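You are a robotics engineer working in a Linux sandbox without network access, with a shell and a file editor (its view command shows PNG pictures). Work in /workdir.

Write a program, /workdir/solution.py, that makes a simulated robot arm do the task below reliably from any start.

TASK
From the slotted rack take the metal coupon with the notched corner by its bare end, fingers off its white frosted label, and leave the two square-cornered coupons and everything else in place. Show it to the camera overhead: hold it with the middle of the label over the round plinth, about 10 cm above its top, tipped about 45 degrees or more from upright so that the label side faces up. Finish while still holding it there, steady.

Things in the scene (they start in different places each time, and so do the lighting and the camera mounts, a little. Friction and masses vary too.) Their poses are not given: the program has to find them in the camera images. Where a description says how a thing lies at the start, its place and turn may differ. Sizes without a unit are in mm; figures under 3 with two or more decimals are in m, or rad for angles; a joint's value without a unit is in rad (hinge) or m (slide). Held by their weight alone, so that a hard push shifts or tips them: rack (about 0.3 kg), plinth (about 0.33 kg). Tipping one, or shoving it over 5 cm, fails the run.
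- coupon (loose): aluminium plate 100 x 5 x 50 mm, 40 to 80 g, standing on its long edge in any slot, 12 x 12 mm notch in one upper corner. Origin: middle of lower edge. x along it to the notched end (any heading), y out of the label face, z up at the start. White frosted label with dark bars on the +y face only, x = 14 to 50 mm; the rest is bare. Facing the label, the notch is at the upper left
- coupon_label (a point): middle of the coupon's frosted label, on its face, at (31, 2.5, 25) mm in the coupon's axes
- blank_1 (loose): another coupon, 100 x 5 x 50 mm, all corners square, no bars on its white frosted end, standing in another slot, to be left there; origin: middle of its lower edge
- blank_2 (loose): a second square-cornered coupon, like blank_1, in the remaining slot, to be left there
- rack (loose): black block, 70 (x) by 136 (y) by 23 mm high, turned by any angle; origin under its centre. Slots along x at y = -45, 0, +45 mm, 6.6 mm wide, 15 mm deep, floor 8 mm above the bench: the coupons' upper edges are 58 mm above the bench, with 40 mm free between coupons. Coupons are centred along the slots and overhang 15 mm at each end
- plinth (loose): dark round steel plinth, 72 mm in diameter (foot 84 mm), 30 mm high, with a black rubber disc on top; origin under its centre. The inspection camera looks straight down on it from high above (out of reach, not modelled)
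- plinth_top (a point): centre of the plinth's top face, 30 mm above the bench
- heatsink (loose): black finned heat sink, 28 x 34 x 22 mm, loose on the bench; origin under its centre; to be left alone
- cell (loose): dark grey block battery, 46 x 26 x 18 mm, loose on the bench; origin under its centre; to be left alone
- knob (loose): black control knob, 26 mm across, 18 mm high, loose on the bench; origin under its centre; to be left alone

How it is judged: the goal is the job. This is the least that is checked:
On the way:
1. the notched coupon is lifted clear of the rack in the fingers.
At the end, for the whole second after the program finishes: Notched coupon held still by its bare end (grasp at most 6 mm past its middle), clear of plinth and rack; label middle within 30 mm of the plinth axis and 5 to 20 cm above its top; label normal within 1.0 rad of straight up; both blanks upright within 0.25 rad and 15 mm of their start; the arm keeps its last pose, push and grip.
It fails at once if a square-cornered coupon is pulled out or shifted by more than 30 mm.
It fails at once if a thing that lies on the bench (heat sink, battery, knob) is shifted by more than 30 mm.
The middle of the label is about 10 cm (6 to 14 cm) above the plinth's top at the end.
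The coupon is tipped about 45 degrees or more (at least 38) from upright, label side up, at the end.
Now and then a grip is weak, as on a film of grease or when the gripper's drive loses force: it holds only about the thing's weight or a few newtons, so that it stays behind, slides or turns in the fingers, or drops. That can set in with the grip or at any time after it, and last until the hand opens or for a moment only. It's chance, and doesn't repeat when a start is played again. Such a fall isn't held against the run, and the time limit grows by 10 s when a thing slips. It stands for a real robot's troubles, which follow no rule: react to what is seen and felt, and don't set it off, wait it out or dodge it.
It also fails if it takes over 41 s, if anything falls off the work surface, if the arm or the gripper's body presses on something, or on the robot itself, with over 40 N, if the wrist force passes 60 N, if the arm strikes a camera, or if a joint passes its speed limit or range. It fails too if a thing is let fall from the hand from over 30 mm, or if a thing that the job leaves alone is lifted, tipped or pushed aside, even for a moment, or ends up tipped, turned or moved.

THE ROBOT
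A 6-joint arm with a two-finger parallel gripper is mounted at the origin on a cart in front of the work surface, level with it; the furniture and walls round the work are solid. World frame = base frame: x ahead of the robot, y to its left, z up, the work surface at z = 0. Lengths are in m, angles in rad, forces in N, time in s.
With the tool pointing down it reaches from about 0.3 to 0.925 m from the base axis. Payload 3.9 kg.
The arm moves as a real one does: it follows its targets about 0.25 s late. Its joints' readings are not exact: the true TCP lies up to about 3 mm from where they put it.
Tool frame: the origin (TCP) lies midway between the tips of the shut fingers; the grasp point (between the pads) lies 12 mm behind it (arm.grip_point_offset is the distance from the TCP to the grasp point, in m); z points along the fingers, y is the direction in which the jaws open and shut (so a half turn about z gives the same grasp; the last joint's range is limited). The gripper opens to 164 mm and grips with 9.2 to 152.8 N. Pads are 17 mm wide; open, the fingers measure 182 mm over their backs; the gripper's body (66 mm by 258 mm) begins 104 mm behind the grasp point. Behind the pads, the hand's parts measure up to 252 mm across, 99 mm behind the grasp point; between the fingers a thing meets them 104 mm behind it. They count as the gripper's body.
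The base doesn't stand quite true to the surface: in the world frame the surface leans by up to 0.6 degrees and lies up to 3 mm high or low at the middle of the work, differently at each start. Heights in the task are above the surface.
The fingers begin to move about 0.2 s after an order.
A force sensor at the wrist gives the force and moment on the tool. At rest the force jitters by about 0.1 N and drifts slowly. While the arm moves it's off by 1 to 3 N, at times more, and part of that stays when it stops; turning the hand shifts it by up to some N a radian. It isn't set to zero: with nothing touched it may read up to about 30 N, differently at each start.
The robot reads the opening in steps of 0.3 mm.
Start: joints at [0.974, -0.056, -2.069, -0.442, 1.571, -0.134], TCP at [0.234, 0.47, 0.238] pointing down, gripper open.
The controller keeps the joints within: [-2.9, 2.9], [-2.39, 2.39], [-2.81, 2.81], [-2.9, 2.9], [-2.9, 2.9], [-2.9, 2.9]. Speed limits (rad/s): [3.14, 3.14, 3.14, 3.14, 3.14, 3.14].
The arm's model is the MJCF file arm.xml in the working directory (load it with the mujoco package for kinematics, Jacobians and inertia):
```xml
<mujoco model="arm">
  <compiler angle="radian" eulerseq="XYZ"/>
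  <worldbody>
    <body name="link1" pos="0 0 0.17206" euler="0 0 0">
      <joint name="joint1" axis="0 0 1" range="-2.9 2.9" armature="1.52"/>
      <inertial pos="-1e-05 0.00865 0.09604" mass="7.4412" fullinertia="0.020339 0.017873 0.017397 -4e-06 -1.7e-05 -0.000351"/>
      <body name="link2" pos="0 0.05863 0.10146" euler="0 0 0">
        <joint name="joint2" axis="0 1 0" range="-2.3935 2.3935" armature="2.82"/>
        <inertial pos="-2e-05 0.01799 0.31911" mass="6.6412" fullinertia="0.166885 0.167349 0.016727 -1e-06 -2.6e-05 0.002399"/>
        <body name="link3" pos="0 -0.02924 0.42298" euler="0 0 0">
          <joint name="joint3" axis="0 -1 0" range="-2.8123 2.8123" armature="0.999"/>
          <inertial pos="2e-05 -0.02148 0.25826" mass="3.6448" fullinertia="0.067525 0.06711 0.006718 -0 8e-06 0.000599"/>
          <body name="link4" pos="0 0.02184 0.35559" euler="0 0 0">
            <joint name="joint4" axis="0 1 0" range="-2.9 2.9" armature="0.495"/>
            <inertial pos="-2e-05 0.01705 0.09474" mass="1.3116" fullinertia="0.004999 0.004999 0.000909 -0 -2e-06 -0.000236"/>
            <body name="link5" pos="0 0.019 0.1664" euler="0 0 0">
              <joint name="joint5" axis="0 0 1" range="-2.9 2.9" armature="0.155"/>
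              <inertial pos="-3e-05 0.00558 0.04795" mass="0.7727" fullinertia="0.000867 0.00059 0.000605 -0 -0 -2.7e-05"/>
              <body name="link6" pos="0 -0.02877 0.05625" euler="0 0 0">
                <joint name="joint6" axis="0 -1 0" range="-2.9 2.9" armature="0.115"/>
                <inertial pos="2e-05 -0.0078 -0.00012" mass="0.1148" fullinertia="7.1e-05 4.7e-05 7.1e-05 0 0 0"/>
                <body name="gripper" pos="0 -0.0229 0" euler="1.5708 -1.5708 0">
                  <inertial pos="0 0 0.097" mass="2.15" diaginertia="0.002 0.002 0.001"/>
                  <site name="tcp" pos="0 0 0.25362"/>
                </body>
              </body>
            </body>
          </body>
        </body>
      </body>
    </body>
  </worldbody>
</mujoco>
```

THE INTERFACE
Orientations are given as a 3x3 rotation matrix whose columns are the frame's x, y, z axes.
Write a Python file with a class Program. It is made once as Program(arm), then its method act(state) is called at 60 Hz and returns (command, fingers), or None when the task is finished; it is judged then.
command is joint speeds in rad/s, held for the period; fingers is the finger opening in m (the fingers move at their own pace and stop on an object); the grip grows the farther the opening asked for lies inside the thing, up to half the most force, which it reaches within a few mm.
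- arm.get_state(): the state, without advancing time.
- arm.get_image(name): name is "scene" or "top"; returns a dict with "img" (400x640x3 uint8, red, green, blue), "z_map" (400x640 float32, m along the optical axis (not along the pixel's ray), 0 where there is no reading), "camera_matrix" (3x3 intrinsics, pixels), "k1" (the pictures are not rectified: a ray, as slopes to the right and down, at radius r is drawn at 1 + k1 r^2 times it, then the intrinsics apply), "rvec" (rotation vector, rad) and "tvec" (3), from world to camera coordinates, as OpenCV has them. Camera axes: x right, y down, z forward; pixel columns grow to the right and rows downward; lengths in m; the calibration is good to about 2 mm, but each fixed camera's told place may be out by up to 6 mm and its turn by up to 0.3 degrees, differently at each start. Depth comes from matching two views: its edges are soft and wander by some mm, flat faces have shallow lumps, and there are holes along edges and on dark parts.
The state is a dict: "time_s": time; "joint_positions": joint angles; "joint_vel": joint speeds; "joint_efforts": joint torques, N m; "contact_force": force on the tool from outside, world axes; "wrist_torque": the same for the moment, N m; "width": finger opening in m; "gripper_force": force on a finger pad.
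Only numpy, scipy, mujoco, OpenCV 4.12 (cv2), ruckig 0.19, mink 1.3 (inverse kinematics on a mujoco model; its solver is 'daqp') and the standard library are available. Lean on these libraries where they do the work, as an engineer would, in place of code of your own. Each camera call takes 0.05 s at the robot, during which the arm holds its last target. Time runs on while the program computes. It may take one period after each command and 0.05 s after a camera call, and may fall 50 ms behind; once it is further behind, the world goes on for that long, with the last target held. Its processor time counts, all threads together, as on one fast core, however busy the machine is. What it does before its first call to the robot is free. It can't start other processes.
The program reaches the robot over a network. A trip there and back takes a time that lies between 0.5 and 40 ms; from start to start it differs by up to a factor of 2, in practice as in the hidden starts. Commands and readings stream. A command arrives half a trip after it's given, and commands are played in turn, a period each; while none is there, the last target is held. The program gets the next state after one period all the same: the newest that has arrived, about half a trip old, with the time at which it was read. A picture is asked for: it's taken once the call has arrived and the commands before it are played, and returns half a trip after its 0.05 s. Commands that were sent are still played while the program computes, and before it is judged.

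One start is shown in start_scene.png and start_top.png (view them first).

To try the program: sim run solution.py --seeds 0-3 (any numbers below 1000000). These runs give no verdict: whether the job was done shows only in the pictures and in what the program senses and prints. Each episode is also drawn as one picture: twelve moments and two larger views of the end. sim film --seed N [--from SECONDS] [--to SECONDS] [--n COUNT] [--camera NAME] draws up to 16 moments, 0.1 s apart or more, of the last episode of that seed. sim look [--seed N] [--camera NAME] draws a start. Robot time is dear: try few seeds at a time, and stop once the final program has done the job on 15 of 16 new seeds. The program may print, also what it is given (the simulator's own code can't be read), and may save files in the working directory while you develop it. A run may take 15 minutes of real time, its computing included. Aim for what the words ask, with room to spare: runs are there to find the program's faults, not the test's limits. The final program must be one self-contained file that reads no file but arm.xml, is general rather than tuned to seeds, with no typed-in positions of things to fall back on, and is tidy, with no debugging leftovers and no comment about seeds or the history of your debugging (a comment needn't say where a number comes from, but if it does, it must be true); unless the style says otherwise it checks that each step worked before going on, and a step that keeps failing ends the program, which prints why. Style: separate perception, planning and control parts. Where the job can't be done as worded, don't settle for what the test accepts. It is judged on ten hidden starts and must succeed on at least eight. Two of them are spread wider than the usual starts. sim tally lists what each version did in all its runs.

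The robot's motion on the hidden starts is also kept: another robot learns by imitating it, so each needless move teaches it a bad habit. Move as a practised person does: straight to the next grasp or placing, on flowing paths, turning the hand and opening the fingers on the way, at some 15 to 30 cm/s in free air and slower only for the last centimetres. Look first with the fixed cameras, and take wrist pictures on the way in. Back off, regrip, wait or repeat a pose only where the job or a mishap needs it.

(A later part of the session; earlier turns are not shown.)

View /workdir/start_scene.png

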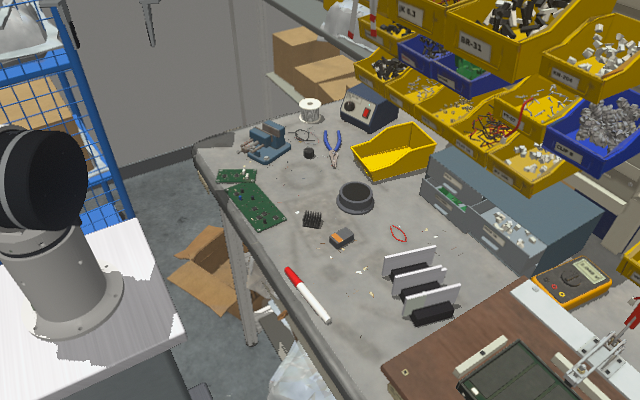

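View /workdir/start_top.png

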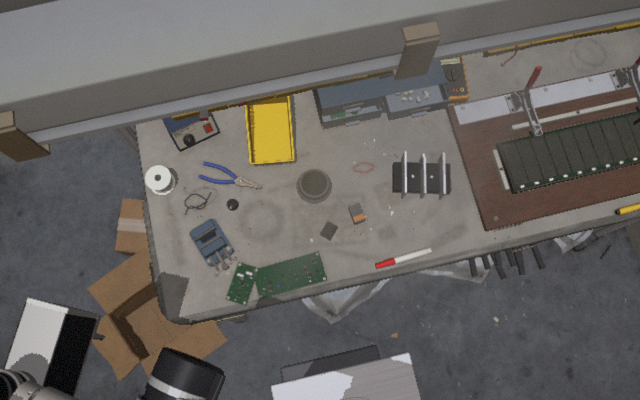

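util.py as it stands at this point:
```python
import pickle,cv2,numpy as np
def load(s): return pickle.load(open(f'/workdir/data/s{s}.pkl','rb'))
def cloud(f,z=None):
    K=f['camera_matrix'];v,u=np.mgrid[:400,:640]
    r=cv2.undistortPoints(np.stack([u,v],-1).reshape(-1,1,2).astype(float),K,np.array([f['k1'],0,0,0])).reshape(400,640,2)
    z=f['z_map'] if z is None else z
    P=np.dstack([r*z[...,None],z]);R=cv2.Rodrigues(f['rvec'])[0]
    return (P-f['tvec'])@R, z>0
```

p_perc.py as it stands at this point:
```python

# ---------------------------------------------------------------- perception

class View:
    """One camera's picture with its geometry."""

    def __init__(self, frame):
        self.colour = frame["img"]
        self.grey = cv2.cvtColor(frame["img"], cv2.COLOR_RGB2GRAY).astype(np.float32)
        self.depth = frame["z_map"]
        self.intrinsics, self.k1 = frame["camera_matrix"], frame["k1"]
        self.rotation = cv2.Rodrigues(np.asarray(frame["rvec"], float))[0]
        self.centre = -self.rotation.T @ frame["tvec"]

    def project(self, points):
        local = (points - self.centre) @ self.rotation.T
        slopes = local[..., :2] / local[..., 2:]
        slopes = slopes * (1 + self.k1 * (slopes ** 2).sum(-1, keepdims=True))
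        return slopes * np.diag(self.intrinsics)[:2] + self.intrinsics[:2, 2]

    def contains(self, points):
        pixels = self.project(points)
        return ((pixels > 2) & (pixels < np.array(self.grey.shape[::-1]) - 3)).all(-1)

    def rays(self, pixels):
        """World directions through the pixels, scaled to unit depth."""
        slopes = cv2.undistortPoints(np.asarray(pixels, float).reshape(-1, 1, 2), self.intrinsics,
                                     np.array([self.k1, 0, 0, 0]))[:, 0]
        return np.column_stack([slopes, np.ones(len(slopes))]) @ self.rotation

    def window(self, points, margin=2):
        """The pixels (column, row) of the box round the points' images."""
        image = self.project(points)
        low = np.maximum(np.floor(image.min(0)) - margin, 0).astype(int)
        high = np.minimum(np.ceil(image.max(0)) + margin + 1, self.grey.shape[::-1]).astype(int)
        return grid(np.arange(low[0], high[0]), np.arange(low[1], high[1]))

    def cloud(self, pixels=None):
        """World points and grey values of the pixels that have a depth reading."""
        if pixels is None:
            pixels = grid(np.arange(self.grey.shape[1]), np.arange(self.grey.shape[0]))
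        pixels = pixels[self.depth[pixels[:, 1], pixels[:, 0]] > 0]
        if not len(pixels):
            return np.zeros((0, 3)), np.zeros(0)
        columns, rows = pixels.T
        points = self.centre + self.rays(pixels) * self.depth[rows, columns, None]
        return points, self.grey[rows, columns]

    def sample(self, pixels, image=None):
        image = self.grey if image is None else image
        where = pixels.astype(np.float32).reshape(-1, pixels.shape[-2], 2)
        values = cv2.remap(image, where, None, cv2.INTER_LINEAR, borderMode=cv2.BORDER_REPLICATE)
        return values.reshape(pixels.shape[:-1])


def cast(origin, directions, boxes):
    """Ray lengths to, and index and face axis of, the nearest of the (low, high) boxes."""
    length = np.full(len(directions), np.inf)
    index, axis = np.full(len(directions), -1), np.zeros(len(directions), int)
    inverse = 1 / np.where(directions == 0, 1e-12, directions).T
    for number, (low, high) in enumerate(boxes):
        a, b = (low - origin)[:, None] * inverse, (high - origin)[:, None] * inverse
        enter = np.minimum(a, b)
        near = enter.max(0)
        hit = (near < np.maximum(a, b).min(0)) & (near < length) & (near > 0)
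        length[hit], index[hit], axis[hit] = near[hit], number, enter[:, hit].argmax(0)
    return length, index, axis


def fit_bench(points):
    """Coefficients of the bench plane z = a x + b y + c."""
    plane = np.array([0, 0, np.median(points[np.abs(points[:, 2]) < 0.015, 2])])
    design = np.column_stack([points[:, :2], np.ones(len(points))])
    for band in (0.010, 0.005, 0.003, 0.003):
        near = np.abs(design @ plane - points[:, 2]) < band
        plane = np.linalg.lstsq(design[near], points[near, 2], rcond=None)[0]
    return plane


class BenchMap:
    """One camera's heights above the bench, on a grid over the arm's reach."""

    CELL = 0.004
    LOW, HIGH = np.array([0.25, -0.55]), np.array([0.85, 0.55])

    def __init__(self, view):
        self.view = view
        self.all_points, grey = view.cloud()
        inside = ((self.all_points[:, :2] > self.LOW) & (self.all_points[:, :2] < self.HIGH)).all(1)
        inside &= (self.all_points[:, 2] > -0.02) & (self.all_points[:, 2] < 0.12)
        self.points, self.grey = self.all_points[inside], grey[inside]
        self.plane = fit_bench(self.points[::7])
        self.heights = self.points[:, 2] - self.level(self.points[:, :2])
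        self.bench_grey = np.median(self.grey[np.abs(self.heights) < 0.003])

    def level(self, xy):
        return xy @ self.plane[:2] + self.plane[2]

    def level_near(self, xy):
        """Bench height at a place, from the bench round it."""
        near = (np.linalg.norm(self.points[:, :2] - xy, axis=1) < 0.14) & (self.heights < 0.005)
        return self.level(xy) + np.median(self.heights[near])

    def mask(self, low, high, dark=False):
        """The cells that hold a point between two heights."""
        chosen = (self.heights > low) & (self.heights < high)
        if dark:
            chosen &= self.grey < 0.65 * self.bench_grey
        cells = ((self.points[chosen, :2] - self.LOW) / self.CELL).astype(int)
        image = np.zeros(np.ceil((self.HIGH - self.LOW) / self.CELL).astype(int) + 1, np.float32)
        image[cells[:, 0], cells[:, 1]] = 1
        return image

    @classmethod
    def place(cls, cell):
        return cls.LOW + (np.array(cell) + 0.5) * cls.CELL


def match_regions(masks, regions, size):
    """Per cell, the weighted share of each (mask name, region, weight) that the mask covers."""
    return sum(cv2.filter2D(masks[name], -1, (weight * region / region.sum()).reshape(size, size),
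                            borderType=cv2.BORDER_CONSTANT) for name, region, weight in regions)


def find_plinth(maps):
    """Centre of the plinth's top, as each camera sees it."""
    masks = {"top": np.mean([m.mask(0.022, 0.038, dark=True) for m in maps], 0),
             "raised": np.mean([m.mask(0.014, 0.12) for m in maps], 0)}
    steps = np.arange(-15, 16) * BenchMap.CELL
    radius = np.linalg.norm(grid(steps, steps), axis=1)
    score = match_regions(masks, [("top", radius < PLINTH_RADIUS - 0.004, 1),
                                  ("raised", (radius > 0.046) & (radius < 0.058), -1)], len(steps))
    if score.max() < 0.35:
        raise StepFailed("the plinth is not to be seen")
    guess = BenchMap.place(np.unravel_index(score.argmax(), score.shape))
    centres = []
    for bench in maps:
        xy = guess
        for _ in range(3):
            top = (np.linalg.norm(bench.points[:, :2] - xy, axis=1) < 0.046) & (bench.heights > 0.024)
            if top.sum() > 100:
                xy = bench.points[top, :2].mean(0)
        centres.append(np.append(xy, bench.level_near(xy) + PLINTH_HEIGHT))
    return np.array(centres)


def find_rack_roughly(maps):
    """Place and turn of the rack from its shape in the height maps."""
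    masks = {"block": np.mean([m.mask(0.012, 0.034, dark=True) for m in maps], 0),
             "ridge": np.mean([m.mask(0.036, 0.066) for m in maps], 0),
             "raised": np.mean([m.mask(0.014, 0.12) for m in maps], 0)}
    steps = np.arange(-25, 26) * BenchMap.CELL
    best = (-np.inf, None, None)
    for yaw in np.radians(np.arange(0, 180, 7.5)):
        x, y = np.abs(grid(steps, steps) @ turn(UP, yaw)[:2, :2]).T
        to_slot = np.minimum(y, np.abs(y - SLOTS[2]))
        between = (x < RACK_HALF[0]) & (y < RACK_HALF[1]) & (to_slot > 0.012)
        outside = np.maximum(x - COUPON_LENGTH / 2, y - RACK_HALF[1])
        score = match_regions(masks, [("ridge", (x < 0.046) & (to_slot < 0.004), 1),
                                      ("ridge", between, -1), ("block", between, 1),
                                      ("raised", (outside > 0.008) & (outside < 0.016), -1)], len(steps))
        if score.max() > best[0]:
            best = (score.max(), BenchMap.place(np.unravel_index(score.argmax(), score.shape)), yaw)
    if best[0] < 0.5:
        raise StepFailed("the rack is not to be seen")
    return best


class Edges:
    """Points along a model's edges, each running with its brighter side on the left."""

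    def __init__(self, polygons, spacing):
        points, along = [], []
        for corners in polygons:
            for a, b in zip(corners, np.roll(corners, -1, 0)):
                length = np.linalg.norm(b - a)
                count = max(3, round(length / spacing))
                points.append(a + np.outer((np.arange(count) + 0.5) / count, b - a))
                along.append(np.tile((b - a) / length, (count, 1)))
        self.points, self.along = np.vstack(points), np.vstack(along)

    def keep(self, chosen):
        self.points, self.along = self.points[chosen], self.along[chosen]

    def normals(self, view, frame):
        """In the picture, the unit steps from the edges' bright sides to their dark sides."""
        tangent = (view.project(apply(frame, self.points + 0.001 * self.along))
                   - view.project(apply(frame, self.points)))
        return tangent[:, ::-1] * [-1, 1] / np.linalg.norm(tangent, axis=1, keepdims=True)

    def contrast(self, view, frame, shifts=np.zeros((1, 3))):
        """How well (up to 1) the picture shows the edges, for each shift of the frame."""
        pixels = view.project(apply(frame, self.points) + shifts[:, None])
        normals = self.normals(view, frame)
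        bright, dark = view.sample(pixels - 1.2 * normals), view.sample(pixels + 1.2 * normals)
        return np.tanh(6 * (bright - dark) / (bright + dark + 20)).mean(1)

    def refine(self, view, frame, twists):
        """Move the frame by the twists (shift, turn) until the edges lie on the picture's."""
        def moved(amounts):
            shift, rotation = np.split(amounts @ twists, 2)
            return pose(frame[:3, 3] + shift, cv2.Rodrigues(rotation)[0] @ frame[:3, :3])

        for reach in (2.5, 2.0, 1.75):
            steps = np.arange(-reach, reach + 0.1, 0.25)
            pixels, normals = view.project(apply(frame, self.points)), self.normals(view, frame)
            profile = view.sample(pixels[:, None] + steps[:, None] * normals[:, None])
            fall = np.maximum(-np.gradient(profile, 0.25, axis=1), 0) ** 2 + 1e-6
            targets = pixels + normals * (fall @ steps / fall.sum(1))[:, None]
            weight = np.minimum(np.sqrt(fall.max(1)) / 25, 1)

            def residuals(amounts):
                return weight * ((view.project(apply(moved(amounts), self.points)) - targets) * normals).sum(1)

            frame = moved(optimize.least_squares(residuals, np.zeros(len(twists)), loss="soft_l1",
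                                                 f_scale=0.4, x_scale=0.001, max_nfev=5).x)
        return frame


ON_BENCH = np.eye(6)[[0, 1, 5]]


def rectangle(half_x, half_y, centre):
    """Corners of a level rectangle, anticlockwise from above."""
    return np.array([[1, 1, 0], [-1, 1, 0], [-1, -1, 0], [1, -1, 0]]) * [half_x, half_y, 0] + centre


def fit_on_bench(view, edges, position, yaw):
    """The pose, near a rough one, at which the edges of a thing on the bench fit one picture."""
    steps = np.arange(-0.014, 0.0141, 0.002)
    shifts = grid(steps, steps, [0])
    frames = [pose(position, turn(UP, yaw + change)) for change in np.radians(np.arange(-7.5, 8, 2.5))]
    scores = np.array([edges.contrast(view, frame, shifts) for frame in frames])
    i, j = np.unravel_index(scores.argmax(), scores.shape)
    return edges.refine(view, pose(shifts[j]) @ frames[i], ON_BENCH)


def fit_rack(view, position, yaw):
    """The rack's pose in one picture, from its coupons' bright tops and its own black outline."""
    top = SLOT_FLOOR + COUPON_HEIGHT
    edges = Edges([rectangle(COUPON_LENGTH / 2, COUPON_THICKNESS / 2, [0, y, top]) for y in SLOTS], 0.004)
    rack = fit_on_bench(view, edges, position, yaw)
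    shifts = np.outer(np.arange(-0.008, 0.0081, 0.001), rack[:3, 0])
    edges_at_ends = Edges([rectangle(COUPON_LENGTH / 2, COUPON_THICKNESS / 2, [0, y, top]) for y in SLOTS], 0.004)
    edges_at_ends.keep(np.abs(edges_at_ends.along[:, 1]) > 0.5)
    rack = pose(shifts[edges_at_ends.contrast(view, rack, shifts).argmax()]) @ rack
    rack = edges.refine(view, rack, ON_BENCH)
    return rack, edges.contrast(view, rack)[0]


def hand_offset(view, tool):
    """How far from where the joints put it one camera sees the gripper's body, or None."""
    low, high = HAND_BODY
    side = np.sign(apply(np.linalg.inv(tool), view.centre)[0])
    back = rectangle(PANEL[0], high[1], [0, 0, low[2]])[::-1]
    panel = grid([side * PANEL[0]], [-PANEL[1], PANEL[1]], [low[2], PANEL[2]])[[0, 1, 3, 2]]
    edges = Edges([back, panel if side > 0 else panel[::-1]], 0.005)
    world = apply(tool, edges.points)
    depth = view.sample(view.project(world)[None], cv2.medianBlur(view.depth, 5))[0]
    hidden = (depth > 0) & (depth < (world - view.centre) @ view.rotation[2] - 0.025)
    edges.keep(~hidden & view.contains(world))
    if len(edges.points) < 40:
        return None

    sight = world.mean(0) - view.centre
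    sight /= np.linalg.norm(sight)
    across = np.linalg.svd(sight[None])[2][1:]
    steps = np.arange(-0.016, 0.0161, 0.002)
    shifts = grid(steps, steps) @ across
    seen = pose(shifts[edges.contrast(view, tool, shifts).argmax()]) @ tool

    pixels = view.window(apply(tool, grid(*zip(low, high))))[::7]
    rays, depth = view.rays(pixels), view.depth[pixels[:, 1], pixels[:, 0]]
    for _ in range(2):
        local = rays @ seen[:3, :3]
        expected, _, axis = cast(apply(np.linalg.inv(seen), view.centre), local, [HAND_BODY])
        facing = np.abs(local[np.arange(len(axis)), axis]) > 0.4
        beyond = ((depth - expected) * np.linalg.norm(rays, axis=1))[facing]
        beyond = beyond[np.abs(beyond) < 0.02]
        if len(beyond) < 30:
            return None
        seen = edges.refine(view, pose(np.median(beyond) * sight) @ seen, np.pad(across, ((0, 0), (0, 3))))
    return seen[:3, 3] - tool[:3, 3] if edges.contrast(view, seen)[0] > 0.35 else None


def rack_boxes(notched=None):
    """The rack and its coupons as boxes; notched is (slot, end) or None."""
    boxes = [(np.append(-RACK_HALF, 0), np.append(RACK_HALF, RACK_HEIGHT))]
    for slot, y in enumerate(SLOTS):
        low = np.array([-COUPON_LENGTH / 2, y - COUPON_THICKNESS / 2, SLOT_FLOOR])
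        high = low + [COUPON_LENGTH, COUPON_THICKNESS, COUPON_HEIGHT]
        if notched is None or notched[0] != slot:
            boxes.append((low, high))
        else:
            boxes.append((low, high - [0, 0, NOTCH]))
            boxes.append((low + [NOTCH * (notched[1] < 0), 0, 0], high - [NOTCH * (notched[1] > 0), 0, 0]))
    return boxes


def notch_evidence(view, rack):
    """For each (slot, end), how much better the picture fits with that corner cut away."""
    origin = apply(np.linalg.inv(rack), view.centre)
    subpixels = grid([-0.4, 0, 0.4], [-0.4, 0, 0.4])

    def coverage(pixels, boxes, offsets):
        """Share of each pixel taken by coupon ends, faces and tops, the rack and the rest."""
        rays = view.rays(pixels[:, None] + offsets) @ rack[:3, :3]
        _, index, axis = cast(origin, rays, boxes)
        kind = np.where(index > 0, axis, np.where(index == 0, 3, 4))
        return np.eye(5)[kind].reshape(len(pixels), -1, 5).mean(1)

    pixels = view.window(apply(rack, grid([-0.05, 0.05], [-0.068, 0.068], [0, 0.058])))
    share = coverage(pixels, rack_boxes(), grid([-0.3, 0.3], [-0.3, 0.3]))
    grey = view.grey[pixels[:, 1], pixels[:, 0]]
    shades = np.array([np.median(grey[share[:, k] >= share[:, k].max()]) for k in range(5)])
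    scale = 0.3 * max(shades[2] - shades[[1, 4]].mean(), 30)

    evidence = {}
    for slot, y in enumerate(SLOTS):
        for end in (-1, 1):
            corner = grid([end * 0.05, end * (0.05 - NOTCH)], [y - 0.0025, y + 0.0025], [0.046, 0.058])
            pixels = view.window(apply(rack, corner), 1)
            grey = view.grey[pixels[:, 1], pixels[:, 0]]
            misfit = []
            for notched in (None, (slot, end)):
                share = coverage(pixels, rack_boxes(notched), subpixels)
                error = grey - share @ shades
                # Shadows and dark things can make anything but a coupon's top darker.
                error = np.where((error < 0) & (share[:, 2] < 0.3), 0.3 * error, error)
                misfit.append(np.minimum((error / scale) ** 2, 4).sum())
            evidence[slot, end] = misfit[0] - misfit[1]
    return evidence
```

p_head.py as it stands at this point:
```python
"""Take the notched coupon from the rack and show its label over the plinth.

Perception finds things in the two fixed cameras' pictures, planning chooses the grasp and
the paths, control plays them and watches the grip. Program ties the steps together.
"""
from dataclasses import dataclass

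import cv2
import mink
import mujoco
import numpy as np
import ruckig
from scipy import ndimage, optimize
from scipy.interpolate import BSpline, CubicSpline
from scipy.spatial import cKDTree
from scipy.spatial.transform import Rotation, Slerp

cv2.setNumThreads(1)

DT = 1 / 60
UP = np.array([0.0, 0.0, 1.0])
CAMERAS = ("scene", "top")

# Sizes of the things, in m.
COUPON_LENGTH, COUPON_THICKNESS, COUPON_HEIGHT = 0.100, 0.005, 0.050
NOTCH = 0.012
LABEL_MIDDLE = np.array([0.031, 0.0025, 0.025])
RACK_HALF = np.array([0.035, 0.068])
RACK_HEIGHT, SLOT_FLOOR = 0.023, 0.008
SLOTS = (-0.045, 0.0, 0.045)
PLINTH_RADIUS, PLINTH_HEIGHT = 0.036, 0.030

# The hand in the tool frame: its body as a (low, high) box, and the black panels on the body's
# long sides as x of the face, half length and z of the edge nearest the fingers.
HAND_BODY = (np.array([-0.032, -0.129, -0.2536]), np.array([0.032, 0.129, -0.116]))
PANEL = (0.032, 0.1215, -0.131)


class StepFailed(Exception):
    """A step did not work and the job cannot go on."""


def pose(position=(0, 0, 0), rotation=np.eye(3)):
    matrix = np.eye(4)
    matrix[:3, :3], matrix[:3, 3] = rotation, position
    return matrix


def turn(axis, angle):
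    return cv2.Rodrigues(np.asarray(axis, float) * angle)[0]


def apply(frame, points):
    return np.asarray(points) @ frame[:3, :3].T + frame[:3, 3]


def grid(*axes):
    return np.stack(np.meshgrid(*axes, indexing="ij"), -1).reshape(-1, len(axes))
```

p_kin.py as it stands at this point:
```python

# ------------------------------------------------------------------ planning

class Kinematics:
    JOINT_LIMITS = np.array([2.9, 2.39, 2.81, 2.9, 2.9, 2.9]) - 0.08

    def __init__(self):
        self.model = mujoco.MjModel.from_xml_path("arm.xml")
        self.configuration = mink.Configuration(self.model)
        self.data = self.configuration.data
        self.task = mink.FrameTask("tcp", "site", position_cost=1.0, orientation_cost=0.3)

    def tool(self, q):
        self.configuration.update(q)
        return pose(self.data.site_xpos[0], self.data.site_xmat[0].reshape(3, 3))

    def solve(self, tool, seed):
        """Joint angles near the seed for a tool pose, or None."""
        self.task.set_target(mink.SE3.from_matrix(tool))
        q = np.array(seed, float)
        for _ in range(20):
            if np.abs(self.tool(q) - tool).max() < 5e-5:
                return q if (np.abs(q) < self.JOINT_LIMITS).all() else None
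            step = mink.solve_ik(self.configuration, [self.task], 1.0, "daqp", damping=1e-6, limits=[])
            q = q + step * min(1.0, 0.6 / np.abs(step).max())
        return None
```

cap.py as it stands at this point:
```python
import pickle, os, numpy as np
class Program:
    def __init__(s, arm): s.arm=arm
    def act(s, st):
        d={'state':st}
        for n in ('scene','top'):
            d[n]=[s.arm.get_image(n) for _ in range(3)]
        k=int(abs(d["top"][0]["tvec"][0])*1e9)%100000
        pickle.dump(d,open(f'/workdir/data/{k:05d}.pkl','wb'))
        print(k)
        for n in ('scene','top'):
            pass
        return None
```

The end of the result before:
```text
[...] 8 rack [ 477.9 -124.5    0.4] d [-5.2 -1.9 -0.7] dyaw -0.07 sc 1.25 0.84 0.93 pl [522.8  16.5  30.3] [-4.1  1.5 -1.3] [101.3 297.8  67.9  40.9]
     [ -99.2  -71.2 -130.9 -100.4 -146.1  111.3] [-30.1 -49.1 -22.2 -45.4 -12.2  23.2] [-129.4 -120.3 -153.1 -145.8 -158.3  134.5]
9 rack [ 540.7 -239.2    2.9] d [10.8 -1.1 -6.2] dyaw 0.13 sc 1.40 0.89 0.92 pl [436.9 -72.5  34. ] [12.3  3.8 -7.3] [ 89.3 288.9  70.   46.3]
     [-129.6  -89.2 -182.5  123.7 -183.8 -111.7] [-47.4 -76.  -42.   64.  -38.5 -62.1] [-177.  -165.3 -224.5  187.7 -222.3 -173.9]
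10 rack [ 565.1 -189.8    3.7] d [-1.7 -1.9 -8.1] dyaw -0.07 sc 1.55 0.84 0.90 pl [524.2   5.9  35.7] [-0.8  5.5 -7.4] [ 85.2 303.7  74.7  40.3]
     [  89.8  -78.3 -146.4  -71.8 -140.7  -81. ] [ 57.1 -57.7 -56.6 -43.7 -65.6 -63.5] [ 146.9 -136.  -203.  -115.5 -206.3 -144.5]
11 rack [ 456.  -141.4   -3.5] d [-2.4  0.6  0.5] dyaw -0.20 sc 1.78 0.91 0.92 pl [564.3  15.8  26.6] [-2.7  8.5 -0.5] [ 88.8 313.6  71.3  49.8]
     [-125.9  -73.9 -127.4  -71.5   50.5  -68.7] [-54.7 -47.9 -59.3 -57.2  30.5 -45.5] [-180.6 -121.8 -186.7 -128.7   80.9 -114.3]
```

```bash
cd /workdir; python - <<'E'
s=open('p_perc.py').read()
a=s.index('def fit_rack(');b=s.index('def hand_offset(')
s=s[:a]+'''def fit_upright(view, position, yaw, slots):
    """Pose and fit, in one picture, of a row of standing coupons, from their bright tops."""
    top = SLOT_FLOOR + COUPON_HEIGHT
    edges = Edges([rectangle(COUPON_LENGTH / 2, COUPON_THICKNESS / 2, [0, y, top]) for y in slots], 0.004)
    row = fit_on_bench(view, edges, position, yaw)
    shifts = np.outer(np.arange(-0.008, 0.0081, 0.001), row[:3, 0])
    ends = edges.only(np.abs(edges.along[:, 1]) > 0.5)
    row = edges.refine(view, pose(shifts[ends.contrast(view, row, shifts).argmax()]) @ row, ON_BENCH)
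    return row, edges.contrast(view, row)[0]


'''+s[b:]
s=s.replace('''    def keep(self, chosen):
        self.points, self.along = self.points[chosen], self.along[chosen]
''','''    def only(self, chosen):
        part = copy.copy(self)
        part.points, part.along = self.points[chosen], self.along[chosen]
        return part
''').replace("    edges.keep(~hidden & view.contains(world))","    edges = edges.only(~hidden & view.contains(world))")
s=s.replace("        self.all_points, grey = view.cloud()","        self.all_points, grey = view.cloud()")
s+='''
@dataclass
class Sighting:
    """A pose as each camera places it; the cameras' calibrations differ by some mm."""
    frames: list

    def mean(self):
        rotation = Rotation.from_matrix([f[:3, :3] for f in self.frames]).mean().as_matrix()
        return pose(np.mean([f[:3, 3] for f in self.frames], 0), rotation)

    def correction(self, views, tool):
        """What to add to the mean to have it in the arm's own frame, from a look at the hand."""
        information, total = np.zeros((3, 3)), np.zeros(3)
        for view, frame in zip(views, self.frames):
            offset = hand_offset(view, tool)
            if offset is not None:
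                sight = (frame[:3, 3] - view.centre) / np.linalg.norm(frame[:3, 3] - view.centre)
                weight = np.eye(3) - 0.7 * np.outer(sight, sight)  # depth is the least sure
                information += weight
                total += weight @ (frame[:3, 3] - offset)
        if not information.any():
            return None
        return np.linalg.solve(information, total) - self.mean()[:3, 3]


def solid_points(view):
    """A thinned cloud of what stands on and round the bench, without depth's flying pixels."""
    depth, kernel = view.depth, np.ones((3, 3), np.uint8)
    spread = cv2.dilate(depth, kernel) - cv2.erode(np.where(depth > 0, depth, np.float32(9)), kernel)
    points = view.cloud(np.argwhere(spread[::2, ::2] < 0.03)[:, ::-1] * 2)[0]
    points = points[((points > [0.25, -0.7, 0.014]) & (points < [0.9, 0.6, 0.7])).all(1)]
    voxels = np.ravel_multi_index((points / 0.012 + 64).astype(int).T, (256,) * 3)
    _, which, counts = np.unique(voxels, return_inverse=True, return_counts=True)
    means = np.column_stack([np.bincount(which, points[:, k]) for k in range(3)]) / counts[:, None]
    return means[counts > 1]


class Survey:
    """What the first pictures tell: plinth, rack, notched coupon and obstacles."""

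    def __init__(self, views):
        self.maps = [BenchMap(view) for view in views]
        self.plinth_top = find_plinth(self.maps).mean(0)
        xy, yaw = find_rack_roughly(self.maps)
        racks, fits = zip(*[fit_upright(m.view, np.append(xy, m.level_near(xy)), yaw, SLOTS) for m in self.maps])
        if min(fits) < 0.25:
            raise StepFailed("the coupons are not to be seen in the rack")
        self.rack = Sighting(list(racks))

        evidence = [notch_evidence(view, rack) for view, rack in zip(views, racks)]
        total = {corner: sum(e[corner] for e in evidence) for corner in evidence[0]}
        second, first = sorted(total, key=total.get)[-2:]
        if total[first] - total[second] < 25:
            raise StepFailed("cannot tell which coupon has the notch")
        self.slot, end = first
        self.seat = pose([0, SLOTS[self.slot], SLOT_FLOOR], turn(UP, 0 if end > 0 else np.pi))
        self.coupon = Sighting([rack @ self.seat for rack in racks])

        points = np.vstack([solid_points(view) for view in views])
        in_rack = (np.abs(apply(np.linalg.inv(self.rack.mean()), points)) < [0.062, 0.078, 0.08]).all(1)
        self.surroundings = points[~in_rack]

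    def upper_edges(self, with_target):
        """Points along the upper edges of the coupons in the rack."""
        slots = [y for k, y in enumerate(SLOTS) if with_target or k != self.slot]
        return apply(self.rack.mean(), grid(np.linspace(-0.05, 0.05, 11), slots, [0.04, 0.058]))


def find_in_hand(views, tool, hold, pad_middle):
    """The coupon's pose in the tool frame, allowing for a slide or turn between the pads, or None."""
    cell, steps = 0.0025, np.arange(-44, 45) * 0.0025
    pivot = apply(np.linalg.inv(hold), pad_middle) * [1, 0, 1]
    plane = grid(steps, [0], steps)
    world = apply(tool @ hold, plane + pivot)
    solid, free = np.zeros(len(plane), np.float32), np.zeros(len(plane), np.float32)
    for view in views:
        sight = world.mean(0) - view.centre
        if abs(sight @ (tool @ hold)[:3, 1]) < 0.25 * np.linalg.norm(sight):
            continue
        columns, rows = np.clip(np.rint(view.project(world)), 0, np.array(view.grey.shape[::-1]) - 1).astype(int).T
        depth = view.depth[rows, columns]
        beyond = depth - (world - view.centre) @ view.rotation[2]
        solid += (depth > 0) & (np.abs(beyond) < 0.02)
        free += beyond > 0.04
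    at_hand = apply(hold, plane + pivot)
    solid[(np.abs(at_hand[:, 0]) < 0.016) & (at_hand[:, 2] < 0) | (at_hand[:, 2] < -0.09)] = 0
    evidence = (solid - free).reshape(len(steps), -1)

    middle = np.array([0, 0, COUPON_HEIGHT / 2])
    best = (-np.inf, None)
    for angle in np.radians(np.arange(-88, 89, 4)):
        rotation = turn([0, 1, 0], angle)
        outside = (np.abs(plane @ rotation) - [COUPON_LENGTH / 2, 1, COUPON_HEIGHT / 2]).max(1)
        inside = np.clip(0.5 - outside / 0.005, 0, 1).reshape(evidence.shape)
        score = cv2.filter2D(evidence, -1, inside / inside.sum(), borderType=cv2.BORDER_CONSTANT).ravel()
        shift = np.linalg.norm(plane + pivot - middle, axis=1)
        score = np.where(outside < 0.008, score, -1) - 0.02 * abs(angle) - 0.5 * shift
        if score.max() > best[0]:
            best = (score.max(), hold @ pose(plane[score.argmax()] + pivot - rotation @ middle, rotation))
    DBG.append((evidence, best[0]))
    return best[1] if best[0] > 0.12 else None

'''
s=s.replace("    return best\n","    return best[1:]\n")
s=s.replace("cell, steps = 0.0025, np","steps = np")
open('p_perc.py','w').write(s)
h=open('p_head.py').read().replace("from dataclasses","import copy\nfrom dataclasses")
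open('p_head.py','w').write(h)
E
cat > p_plan.py <<'E'

# ------------------------------------------------------------------ planning

GRASP_ALONG = -0.020       # coupon x of the grasp; the label begins at +0.014
GRASP_DEPTH = 0.025        # how far the fingertips reach down the coupon's faces
PINCH_OPENING = 0.036      # puts the fingers in the middle of the gaps between the coupons
SHOW_HEIGHT = 0.10
SHOW_TIP = np.radians(54)
FREE_SPEED, NEAR_SPEED, TURN_SPEED = 0.30, 0.08, 1.5
BODY_MARGIN, FINGER_MARGIN = 0.025, 0.012
COUPON_BOX = (np.array([-0.05, -0.0025, 0]), np.array([0.05, 0.0025, 0.05]))


class Kinematics:
    LIMITS = np.array([2.9, 2.39, 2.81, 2.9, 2.9, 2.9]) - 0.08

    def __init__(self):
        self.configuration = mink.Configuration(mujoco.MjModel.from_xml_path("arm.xml"))
        self.task = mink.FrameTask("tcp", "site", position_cost=1.0, orientation_cost=0.3)

    def tool(self, q):
        self.configuration.update(q)
        data = self.configuration.data
        return pose(data.site_xpos[0], data.site_xmat[0].reshape(3, 3))

    def joint_centres(self, q):
        self.configuration.update(q)
        return self.configuration.data.xanchor.copy()

    def solve(self, tool, seed):
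        """Joint angles near the seed for a tool pose, or None."""
        self.task.set_target(mink.SE3.from_matrix(tool))
        q = np.array(seed, float)
        for _ in range(15):
            if np.abs(self.tool(q) - tool).max() < 5e-5:
                q[5] = (q[5] + np.pi) % (2 * np.pi) - np.pi
                return q if (np.abs(q) < self.LIMITS).all() else None
            step = mink.solve_ik(self.configuration, [self.task], 1.0, "daqp", damping=1e-6, limits=[])
            q = q + step * min(1.0, 1.0 / np.abs(step).max())
        return None


def box_distance(points, box):
    beyond = np.maximum(box[0] - points, points - box[1])
    return np.linalg.norm(np.maximum(beyond, 0), axis=-1) + np.minimum(beyond.max(-1), 0)


class Obstacles:
    """Tells by how much the robot keeps its margins to the points seen and to itself."""

    WRIST_RADII = np.array([0.10, 0.05, 0.06])
    COLUMN_RADIUS = 0.08

    def __init__(self, points):
        self.points, self.tree = points, cKDTree(points)

    def hand_room(self, tool, opening, hold=None):
        fingers = np.array([[-0.009, -opening / 2 - 0.009, -0.116], [0.009, opening / 2 + 0.009, 0]])
        parts = [(tool, HAND_BODY, BODY_MARGIN), (tool, fingers, FINGER_MARGIN)]
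        if hold is not None:
            parts.append((tool @ hold, COUPON_BOX, FINGER_MARGIN))
        room = apply(tool, grid(*zip(*HAND_BODY)))[:, 2].min() - BODY_MARGIN
        for frame, box, margin in parts:
            reach = np.linalg.norm(box[1] - box[0]) / 2 + margin
            near = self.points[self.tree.query_ball_point(apply(frame, (box[0] + box[1]) / 2), reach)]
            if len(near):
                room = min(room, box_distance((near - frame[:3, 3]) @ frame[:3, :3], box).min() - margin)
        return min(room, 0.0)

    def arm_room(self, centres):
        wrist = centres[3:]
        column = np.vstack([np.linspace([0, 0, 0], centres[1], 6), np.linspace(centres[1], centres[2], 8)])
        to_self = np.linalg.norm(wrist[:, None] - column, axis=2).min(1) - self.COLUMN_RADIUS
        gaps = np.min([self.tree.query(wrist)[0], wrist[:, 2], to_self], 0) - self.WRIST_RADII
        return min(gaps.min() - BODY_MARGIN, 0.0)


class Path:
    """The TCP runs along a B-spline while the hand turns as it would between two joint poses."""

    def __init__(self, kinematics, start, end, vias=()):
        """Each via is a control point of the spline and the share of the turn made by then."""
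        self.kinematics, self.start, self.end = kinematics, start, end
        rows = [(kinematics.tool(start)[:3, 3], 0.0), *vias, (kinematics.tool(end)[:3, 3], 1.0)]
        degree = min(3, len(rows) - 1)
        knots = np.pad(np.linspace(0, 1, len(rows) - degree + 1), degree, mode="edge")
        self.curve = BSpline(knots, np.array([np.append(*row) for row in rows]), degree)

    def samples(self, count):
        """(joint seed, tool pose) pairs along the path."""
        for *position, share in self.curve(np.linspace(0, 1, count)):
            seed = self.start + share * (self.end - self.start)
            yield seed, pose(position, self.kinematics.tool(seed)[:3, :3])

    def room(self, obstacles, opening, hold=None):
        return min(obstacles.hand_room(tool, opening, hold) for _, tool in self.samples(25))

    def timed(self, first_speed=FREE_SPEED, last_speed=FREE_SPEED):
        """Joint targets, one per period, from rest to rest."""
        joints, positions, offset = [], [], 0
        for seed, tool in self.samples(33):
            q = self.kinematics.solve(tool, seed + offset)
            if q is None:
                raise StepFailed("a path leaves the arm's reach")
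            offset = q - seed
            joints.append(q)
            positions.append(tool[:3, 3])
        lengths = np.linalg.norm(np.diff(positions, axis=0), axis=1)
        covered = np.cumsum(lengths) - lengths / 2
        speed = np.minimum(first_speed + 2 * covered, last_speed + 2 * (lengths.sum() - covered))
        turns = np.abs(np.diff(joints, axis=0)).max(1)
        spans = ((lengths / np.minimum(speed, FREE_SPEED)) ** 4 + (turns / TURN_SPEED) ** 4) ** 0.25 + 1e-4
        times = np.append(0, np.cumsum(spans))

        request, profile = ruckig.InputParameter(1), ruckig.Trajectory(1)
        request.target_position = [times[-1]]
        request.max_velocity, request.max_acceleration, request.max_jerk = [1.0], [3.0], [20.0]
        ruckig.Ruckig(1).calculate(request, profile)
        ticks = np.minimum(np.arange(1, profile.duration / DT + 1) * DT, profile.duration)
        return CubicSpline(times, joints)([profile.at_time(t)[0][0] for t in ticks])


@dataclass
class Grasp:
    tool: np.ndarray        # tool pose on the coupon
    entry: np.ndarray       # from there back to where the last, straight stretch begins
    opening: float
    width: float            # of the coupon between the pads
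    penalty: float = 0.0


def rack_grasps(coupon):
    """Pinches of a standing coupon's bare end: from above, or else leaning or from the end."""
    for lean, from_end in ((0, False), (0, True), (0.35, False), (-0.35, False), (-0.35, True)):
        for half_turn in (0, np.pi):
            rotation = turn([0, 1, 0], lean) @ np.diag([1.0, -1, -1]) @ turn(UP, half_turn)
            tool = coupon @ pose([GRASP_ALONG, 0, COUPON_HEIGHT - GRASP_DEPTH], rotation)
            entry = coupon[:3, :3] @ ([-0.058, 0, 0.015] if from_end else [0, 0, GRASP_DEPTH + 0.02])
            yield Grasp(tool, entry, PINCH_OPENING, COUPON_THICKNESS, abs(lean) * 6 + from_end)


def best_of(options):
    """The first (room, choice) that keeps all margins, or else the one that keeps them best."""
    best = (-np.inf, None)
    for room, choice in options:
        if room > best[0] + 0.002 or room >= 0:
            best = (room, choice)
        if room >= 0:
            break
    return best


class Planner:
    def __init__(self, kinematics):
        self.kinematics = kinematics

    def is_hand(self, points, q):
        """Which of the points lie on the robot's own hand and wrist."""
        tool, centres = self.kinematics.tool(q), self.kinematics.joint_centres(q)
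        box = (HAND_BODY[0], HAND_BODY[1] * [1, 1, 0])
        links = np.vstack([np.linspace(centres[k], centres[k + 1], 6) for k in (1, 2, 3, 4)])
        return ((box_distance(apply(np.linalg.inv(tool), points), box) < 0.03)
                | (cKDTree(links).query(points)[0] < 0.16))

    def reach(self, tool, q):
        """Joint angles for a tool pose, from a seed that already faces it."""
        seed = q.copy()
        position = self.kinematics.tool(q)[:3, 3]
        seed[0] += np.arctan2(tool[1, 3], tool[0, 3]) - np.arctan2(position[1], position[0])
        seed[5] += Rotation.from_matrix(self.kinematics.tool(seed)[:3, :3].T @ tool[:3, :3]).as_rotvec()[2]
        return self.kinematics.solve(tool, seed)

    @staticmethod
    def show_tools(hold, target, headings):
        """Tool poses that put the label on the target, tipped up, one for each heading."""
        down = np.diag([1.0, -1, -1])
        normal = down @ hold[:3, 1]
        level = turn(UP, -np.arctan2(normal[1], normal[0])) @ down
        tipped = turn([0, -1, 0], max(0, SHOW_TIP - np.arcsin(np.clip(normal[2], -1, 1)))) @ level
        for heading in headings:
            rotation = turn(UP, heading) @ tipped
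            yield pose(target - rotation @ apply(hold, LABEL_MIDDLE), rotation)

    def show_poses(self, q, hold, target, obstacles, opening, step=15):
        """(effort, joint angles) for showing the label, with the least effort first."""
        found = []
        for tool in self.show_tools(hold, target, np.radians(np.arange(0, 360, step))):
            room = obstacles.hand_room(tool, opening, hold)
            end = self.reach(tool, q) if room > -0.015 else None
            if end is None or abs(np.sin(end[4])) < 0.25:
                continue
            room = min(room, obstacles.arm_room(self.kinematics.joint_centres(end)))
            if room > -0.015:
                found.append((np.linalg.norm((end - q) * [2, 2, 2, 1.5, 1, 0.7]) - 200 * room, end))
        return sorted(found, key=lambda item: item[0])

    def approach(self, q, grasps, coupon, target, obstacles):
        """Choose a grasp that also suits showing; return it and the path to its entry."""
        def routes(grasp, end):
            start, entry = self.kinematics.tool(q)[:3, 3], grasp.tool[:3, 3] + grasp.entry
            back = grasp.entry / np.linalg.norm(grasp.entry)
            inward = -entry * [1, 1, 0] / np.linalg.norm(entry[:2])
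            for lead, pull in ((0.08, 0), (0.05, 0.08), (0.025, 0.12), (0.01, 0.18)):
                turn_in = entry + lead * back + pull / 4 * inward
                before = (start + 2 * turn_in) / 3 + pull * inward
                before[2] = max(before[2], turn_in[2], 0.10)
                path = Path(self.kinematics, q, end, [(before, 0.85), (turn_in, 1), (entry + lead / 3 * back, 1)])
                yield path.room(obstacles, grasp.opening), path

        def options():
            for _, group in itertools.groupby(grasps, lambda grasp: grasp.penalty):
                ranked = []
                for grasp in group:
                    end = self.reach(pose(grasp.entry) @ grasp.tool, q)
                    hold = np.linalg.inv(grasp.tool) @ coupon
                    shows = [] if end is None else self.show_poses(end, hold, target, obstacles, 0.005, 45)
                    if shows:
                        ranked.append((shows[0][0] + 0.35 * abs(end[5] - q[5]), grasp, end))
                for _, grasp, end in sorted(ranked, key=lambda item: item[0]):
                    at_grasp = obstacles.hand_room(grasp.tool, grasp.opening, fingers=False)
                    room, path = best_of(routes(grasp, end))
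                    yield min(room, at_grasp), (grasp, path)

        room, choice = best_of(options())
        DBG.append(('approach room', room))
        if room < -BODY_MARGIN:
            raise StepFailed("there is no free way to the coupon")
        return choice

    def enter(self, q, tool):
        """The last stretch, which takes up any sideways correction in its first part."""
        end = self.kinematics.solve(tool, q)
        if end is None:
            raise StepFailed("the grasp is out of reach")
        return Path(self.kinematics, q, end)

    def carry(self, q, hold, target, obstacles, opening):
        """The path that lifts the coupon straight out and swings it over the plinth."""
        tool = self.kinematics.tool(q)
        start, along = tool[:3, 3], (tool @ hold)[:3, 0]
        inward = -start * [1, 1, 0] / np.linalg.norm(start[:2])
        exits = [[0.03 * UP, 0.065 * UP, 0.11 * UP],
                 [0.025 * UP, 0.05 * UP, 0.075 * UP, 0.08 * UP + 0.08 * inward]]
        exits += [[0.012 * UP, 0.024 * UP, 0.032 * UP, 0.035 * UP + 0.06 * way, 0.04 * UP + 0.12 * way + 0.03 * inward,
                   0.09 * UP + 0.12 * way + 0.10 * inward] for way in (along, -along)]

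        def options():
            shows = self.show_poses(q, hold, target, obstacles, opening)[:4]
            for steps, (_, end) in itertools.product(exits, shows):
                finish = self.kinematics.tool(end)[:3, 3]
                between = (start + steps[-1] + finish) / 2
                between[2] = max(between[2], finish[2] + 0.01)
                path = Path(self.kinematics, q, end, [(start + step, 0) for step in steps] + [(between, 0.5)])
                yield path.room(obstacles, opening, hold), path

        room, path = best_of(options())
        DBG.append(('carry room', room))
        if room < -BODY_MARGIN:
            raise StepFailed("there is no free way to the plinth")
        return path

E
sed -i 's/^import copy/import copy\nimport itertools/' p_head.py
python - <<'E'
s=open('/workdir/p_plan.py').read()
s=s.replace('''hold=None):
        fingers = np.array([[-0.009, -opening / 2 - 0.009, -0.116], [0.009, opening / 2 + 0.009, 0]])
        parts = [(tool, HAND_BODY, BODY_MARGIN), (tool, fingers, FINGER_MARGIN)]
''','''hold=None, fingers=True):
        parts = [(tool, HAND_BODY, BODY_MARGIN)]
        if fingers:
            half = opening / 2 + 0.009
            parts.append((tool, np.array([[-0.009, -half, -0.116], [0.009, half, 0]]), FINGER_MARGIN))
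''')
open('/workdir/p_plan.py','w').write(s)
E
cat > p_ctrl.py <<'E'

# ------------------------------------------------------------------- control

class Control:
    """Streams joint targets and finger orders. Its generators yield one joint speed per period."""

    PICTURE_AGE = 0.05

    def __init__(self, arm, kinematics):
        self.arm, self.kinematics = arm, kinematics
        self.state = arm.get_state()
        self.target = np.array(self.state["joint_positions"])
        self.speed = np.zeros(6)
        self.fingers = self.state["width"]

    def step(self, target):
        self.speed, self.target = (target - self.target) / DT, target
        return self.speed

    def play(self, targets, stop=lambda: False, force_limit=25.0):
        """Follow the targets; brake and return False if stop() is true or the hand meets something."""
        unloaded, recent = np.array(self.state["contact_force"]), deque(maxlen=4)
        for target in targets:
            recent.append(self.state["contact_force"] - unloaded)
            if stop() or np.linalg.norm(np.sum(recent, 0)) > force_limit * recent.maxlen:
                for speed in np.linspace(self.speed, np.zeros(6), 8)[1:]:
                    yield self.step(self.target + speed * DT)
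                return False
            yield self.step(target)
        return True

    def wait(self, until, limit):
        for _ in range(round(limit / DT)):
            if until():
                return True
            yield self.step(self.target)
        return False

    def lag(self):
        """How far the TCP still is from its target."""
        return np.linalg.norm((self.kinematics.tool(self.target)
                               - self.kinematics.tool(self.state["joint_positions"]))[:3, 3])

    def look(self):
        """A picture from each camera, and the tool's pose in each."""
        views, tools = [], []
        for name in CAMERAS:
            views.append(View(self.arm.get_image(name)))
            self.state = self.arm.get_state()
            tools.append(self.kinematics.tool(self.state["joint_positions"]
                                              - self.PICTURE_AGE * self.state["joint_vel"]))
        return views, tools

    def holds(self, width):
        return abs(self.state["width"] - width) < 0.003


# ------------------------------------------------------------------- the job

class Program:
    def __init__(self, arm):
        self.arm = arm
        self.kinematics = Kinematics()
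        self.planner = Planner(self.kinematics)
        self.pad_middle = np.array([0, 0, -arm.grip_point_offset])
        self.control = Control(arm, self.kinematics)
        self.steps = self.run()

    def act(self, state):
        self.control.state = state
        try:
            return next(self.steps), self.control.fingers
        except StopIteration:
            return None
        except StepFailed as reason:
            print(f"Stopped: {reason}.")
            return None

    def run(self):
        control, planner = self.control, self.planner
        survey = Survey(control.look()[0])
        points = survey.surroundings[~planner.is_hand(survey.surroundings, control.target)]
        target = survey.plinth_top + SHOW_HEIGHT * UP
        coupon = survey.coupon.mean()
        obstacles = Obstacles(np.vstack([points, survey.upper_edges(True)]))
        grasp, path = planner.approach(control.target, rack_grasps(coupon), coupon, target, obstacles)
        control.fingers = grasp.opening
        if not (yield from control.play(path.timed(last_speed=0.12))):
            raise StepFailed("hit")
        views, tools = control.look()
        correction = survey.coupon.correction(views, tools)
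        DBG.append(('corr', correction * 1e3, control.lag()))
        yield from control.play(planner.enter(control.target, pose(correction) @ grasp.tool).timed(NEAR_SPEED, NEAR_SPEED))
        control.fingers = 0.0
        hold = np.linalg.inv(grasp.tool) @ coupon
        obstacles = Obstacles(np.vstack([points, survey.upper_edges(False)]))
        yield control.step(control.target)
        targets = planner.carry(control.target, hold, target + correction, obstacles, grasp.width).timed(NEAR_SPEED)
        yield from control.wait(lambda: control.state["gripper_force"] > 30, 1.0)
        yield from control.play(targets)
        yield from control.wait(lambda: control.lag() < 0.002, 1.0)
        views, tools = control.look()
        seen = find_in_hand(views, tools, hold, self.pad_middle)
        DBG.append(('inhand', None if seen is None else ((apply(seen, LABEL_MIDDLE) - apply(hold, LABEL_MIDDLE)) * 1e3, Rotation.from_matrix(hold[:3,:3].T@seen[:3,:3]).as_rotvec(degrees=True))))
E
python - <<'E'
s=open('/workdir/p_perc.py').read()
s=s.replace("def correction(self, views, tool)","def correction(self, views, tools)").replace("for view, frame in zip(views, self.frames):","for view, tool, frame in zip(views, tools, self.frames):")
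s=s.replace("def find_in_hand(views, tool, hold","def find_in_hand(views, tools, hold").replace('''    world = apply(tool @ hold, plane + pivot)
    solid''','''    solid''').replace('''    for view in views:
        sight = world''','''    for view, tool in zip(views, tools):
        world = apply(tool @ hold, plane + pivot)
        sight = world''')
open('/workdir/p_perc.py','w').write(s)
E
sed -i 's/^from dataclasses/from collections import deque\nfrom dataclasses/' p_head.py
cat > dbg.py <<'E'

DBG=[]
import pickle
np.set_printoptions(precision=2,suppress=True,linewidth=200)
class _Arm:
    def __init__(s,arm): s.a=arm;s.pics=[];s.grip_point_offset=arm.grip_point_offset
    def get_state(s):
        st=s.a.get_state()
        if s.pics and 'after' not in s.pics[-1]: s.pics[-1]['after']=st
        return st
    def get_image(s,n):
        f=s.a.get_image(n);s.pics.append({'name':n,'frame':f});return f
_P=Program
class Program(_P):
    def __init__(s,arm):
        s.log=[];super().__init__(_Arm(arm))
    def act(s,st):
        r=super().act(st);s.log.append((st,s.control.target.copy(),s.control.fingers))
        if r is None:
            k=int(abs(s.arm.pics[1]['frame']['tvec'][0])*1e9)%100000
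            pickle.dump({'log':s.log,'pics':s.arm.pics,'dbg':DBG},open(f'/workdir/data/{k:05d}.pkl','wb'));print('ID',k)
            for d in DBG: print(*[x for x in d if np.size(x if not isinstance(x,tuple) else 0)<20])
            print('end w %.1f f %.1f'%(st['width']*1e3,st['gripper_force']),'q',st['joint_positions'])
        return r
E
cat > ren2.py <<'E'
import sys,re,os
t=sys.stdin.read()
for blk in re.split(r'(?m)^(?=seed \d+: )',t):
    m=re.match(r'seed (\d+): .*?ID (\d+)',blk,re.S)
    if m: os.rename(f'data/{int(m[2]):05d}.pkl',f'data/{sys.argv[1]}{m[1]}.pkl')
print('\n'.join(l for l in t.splitlines() if 'printed:' not in l and ' ID ' not in l))
E
cat > offline.py <<'E'
import sys,time
exec(''.join(open(f).read() for f in('p_head.py','p_perc.py','p_plan.py')));DBG=[]
from util import load
np.set_printoptions(precision=2,suppress=True,linewidth=200)
K=Kinematics();P=Planner(K)
for s in range(int(sys.argv[1]),int(sys.argv[2])):
    d=load(s);q=d['state']['joint_positions'];t=[time.process_time()];DBG.clear()
    S=Survey([View(d[n][0]) for n in CAMERAS]);t.append(time.process_time())
    pts=S.surroundings[~P.is_hand(S.surroundings,q)];tg=S.plinth_top+.1*UP;c=S.coupon.mean()
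    g,p=P.approach(q,rack_grasps(c),c,tg,Obstacles(np.vstack([pts,S.upper_edges(True)])));A=p.timed(last_speed=.12);t.append(time.process_time())
    B=P.enter(A[-1],g.tool).timed(.08,.08);t.append(time.process_time())
    C=P.carry(B[-1],np.linalg.inv(g.tool)@c,tg,Obstacles(np.vstack([pts,S.upper_edges(False)])),.005);n=len(C.curve.c);C=C.timed(.08);t.append(time.process_time())
    print(s,len(pts),np.diff(t),'pen',g.penalty,n,'T',np.array([len(A),len(B),len(C)])/60,B[-1],C[-1],[round(x[1],3) for x in DBG],'vmax %.2f'%max(abs(np.diff(x,axis=0)).max()*60 for x in(A,B,C)))
E
OMP_NUM_THREADS=1 python offline.py 0 12
```

```text
0 4793 [0.54 0.02 0.   0.02] pen 0 6 T [3.3  0.95 3.33] [-0.47  0.44 -2.2  -1.07  1.57 -1.08] [-0.55  0.1  -2.25 -0.15  2.33  2.34] [0.0, 0.0] vmax 1.49
1 4347 [0.52 0.02 0.   0.02] pen 0 6 T [3.53 0.95 2.07] [-0.64  0.47 -2.19 -1.09  1.57 -0.25] [ 0.25  0.56 -2.2  -1.21  0.63 -0.02] [0.0, 0.0] vmax 0.98
2 4652 [0.53 0.02 0.   0.02] pen 0 6 T [3.28 0.95 1.95] [-0.46  0.46 -2.2  -1.09  1.57 -1.16] [ 0.32  0.67 -2.37 -1.74  0.66 -0.34] [0.0, 0.0] vmax 1.36
3 4267 [0.53 0.03 0.01 0.03] pen 0 6 T [3.48 0.95 2.25] [-0.59  0.49 -2.17 -1.09  1.57 -1.02] [-0.5   0.16 -2.26 -0.26  2.36 -0.75] [0.0, 0.0] vmax 1.00
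4 4499 [0.52 0.02 0.   0.03] pen 0 7 T [3.45 0.95 2.05] [-0.5   0.52 -2.06 -1.    1.57 -0.8 ] [ 0.33  0.49 -2.17 -1.01  0.63  0.11] [0.0, 0.0] vmax 1.14
5 4618 [0.53 0.05 0.   0.06] pen 1 9 T [3.03 1.05 2.57] [-0.4   0.53 -2.08 -1.04  1.57  0.7 ] [-0.49  0.17 -2.24 -0.27  2.37 -0.73] [0.0, 0.0] vmax 1.49
6 4971 [0.56 0.03 0.   0.03] pen 0 6 T [3.13 0.95 1.8 ] [-0.34  0.47 -2.15 -1.05  1.57 -0.05] [-0.75  0.03 -2.37 -0.25  2.36 -0.74] [0.0, 0.0] vmax 1.28
7 4586 [0.52 0.02 0.   0.02] pen 0 6 T [2.93 0.95 2.53] [-0.31  0.36 -2.41 -1.2   1.57  1.36] [-0.56  0.06 -2.3  -0.16  2.32 -0.82] [0.0, 0.0] vmax 1.49
8 4811 [0.58 0.02 0.   0.02] pen 0 6 T [3.1  0.95 2.5 ] [-0.5   0.33 -2.48 -1.23  1.57  0.44] [-0.63  0.11 -2.41 -0.49  2.43  2.56] [0.0, 0.0] vmax 1.48
9 4657 [0.58 0.03 0.   0.06] pen 0 9 T [3.45 0.95 2.13] [-0.56  0.49 -2.12 -1.05  1.57  0.97] [ 0.21  0.31 -2.31 -0.76  0.66  0.35] [0.0, 0.0] vmax 1.54
10 4615 [0.57 0.21 0.   0.09] pen 2.0999999999999996 9 T [3.33 0.95 2.67] [-0.56  0.55 -1.98 -0.85  1.91  1.26] [-0.61  0.15 -2.41 -0.56  2.44 -0.55] [np.float64(-0.01), np.float64(-0.008)] vmax 1.29
11 4641 [0.56 0.03 0.01 0.03] pen 0 6 T [2.87 0.95 1.92] [-0.36  0.31 -2.54 -1.28  1.57 -0.87] [ 0.37  0.66 -2.29 -1.6   0.65 -0.26] [0.0, 0.0] vmax 1.29
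```

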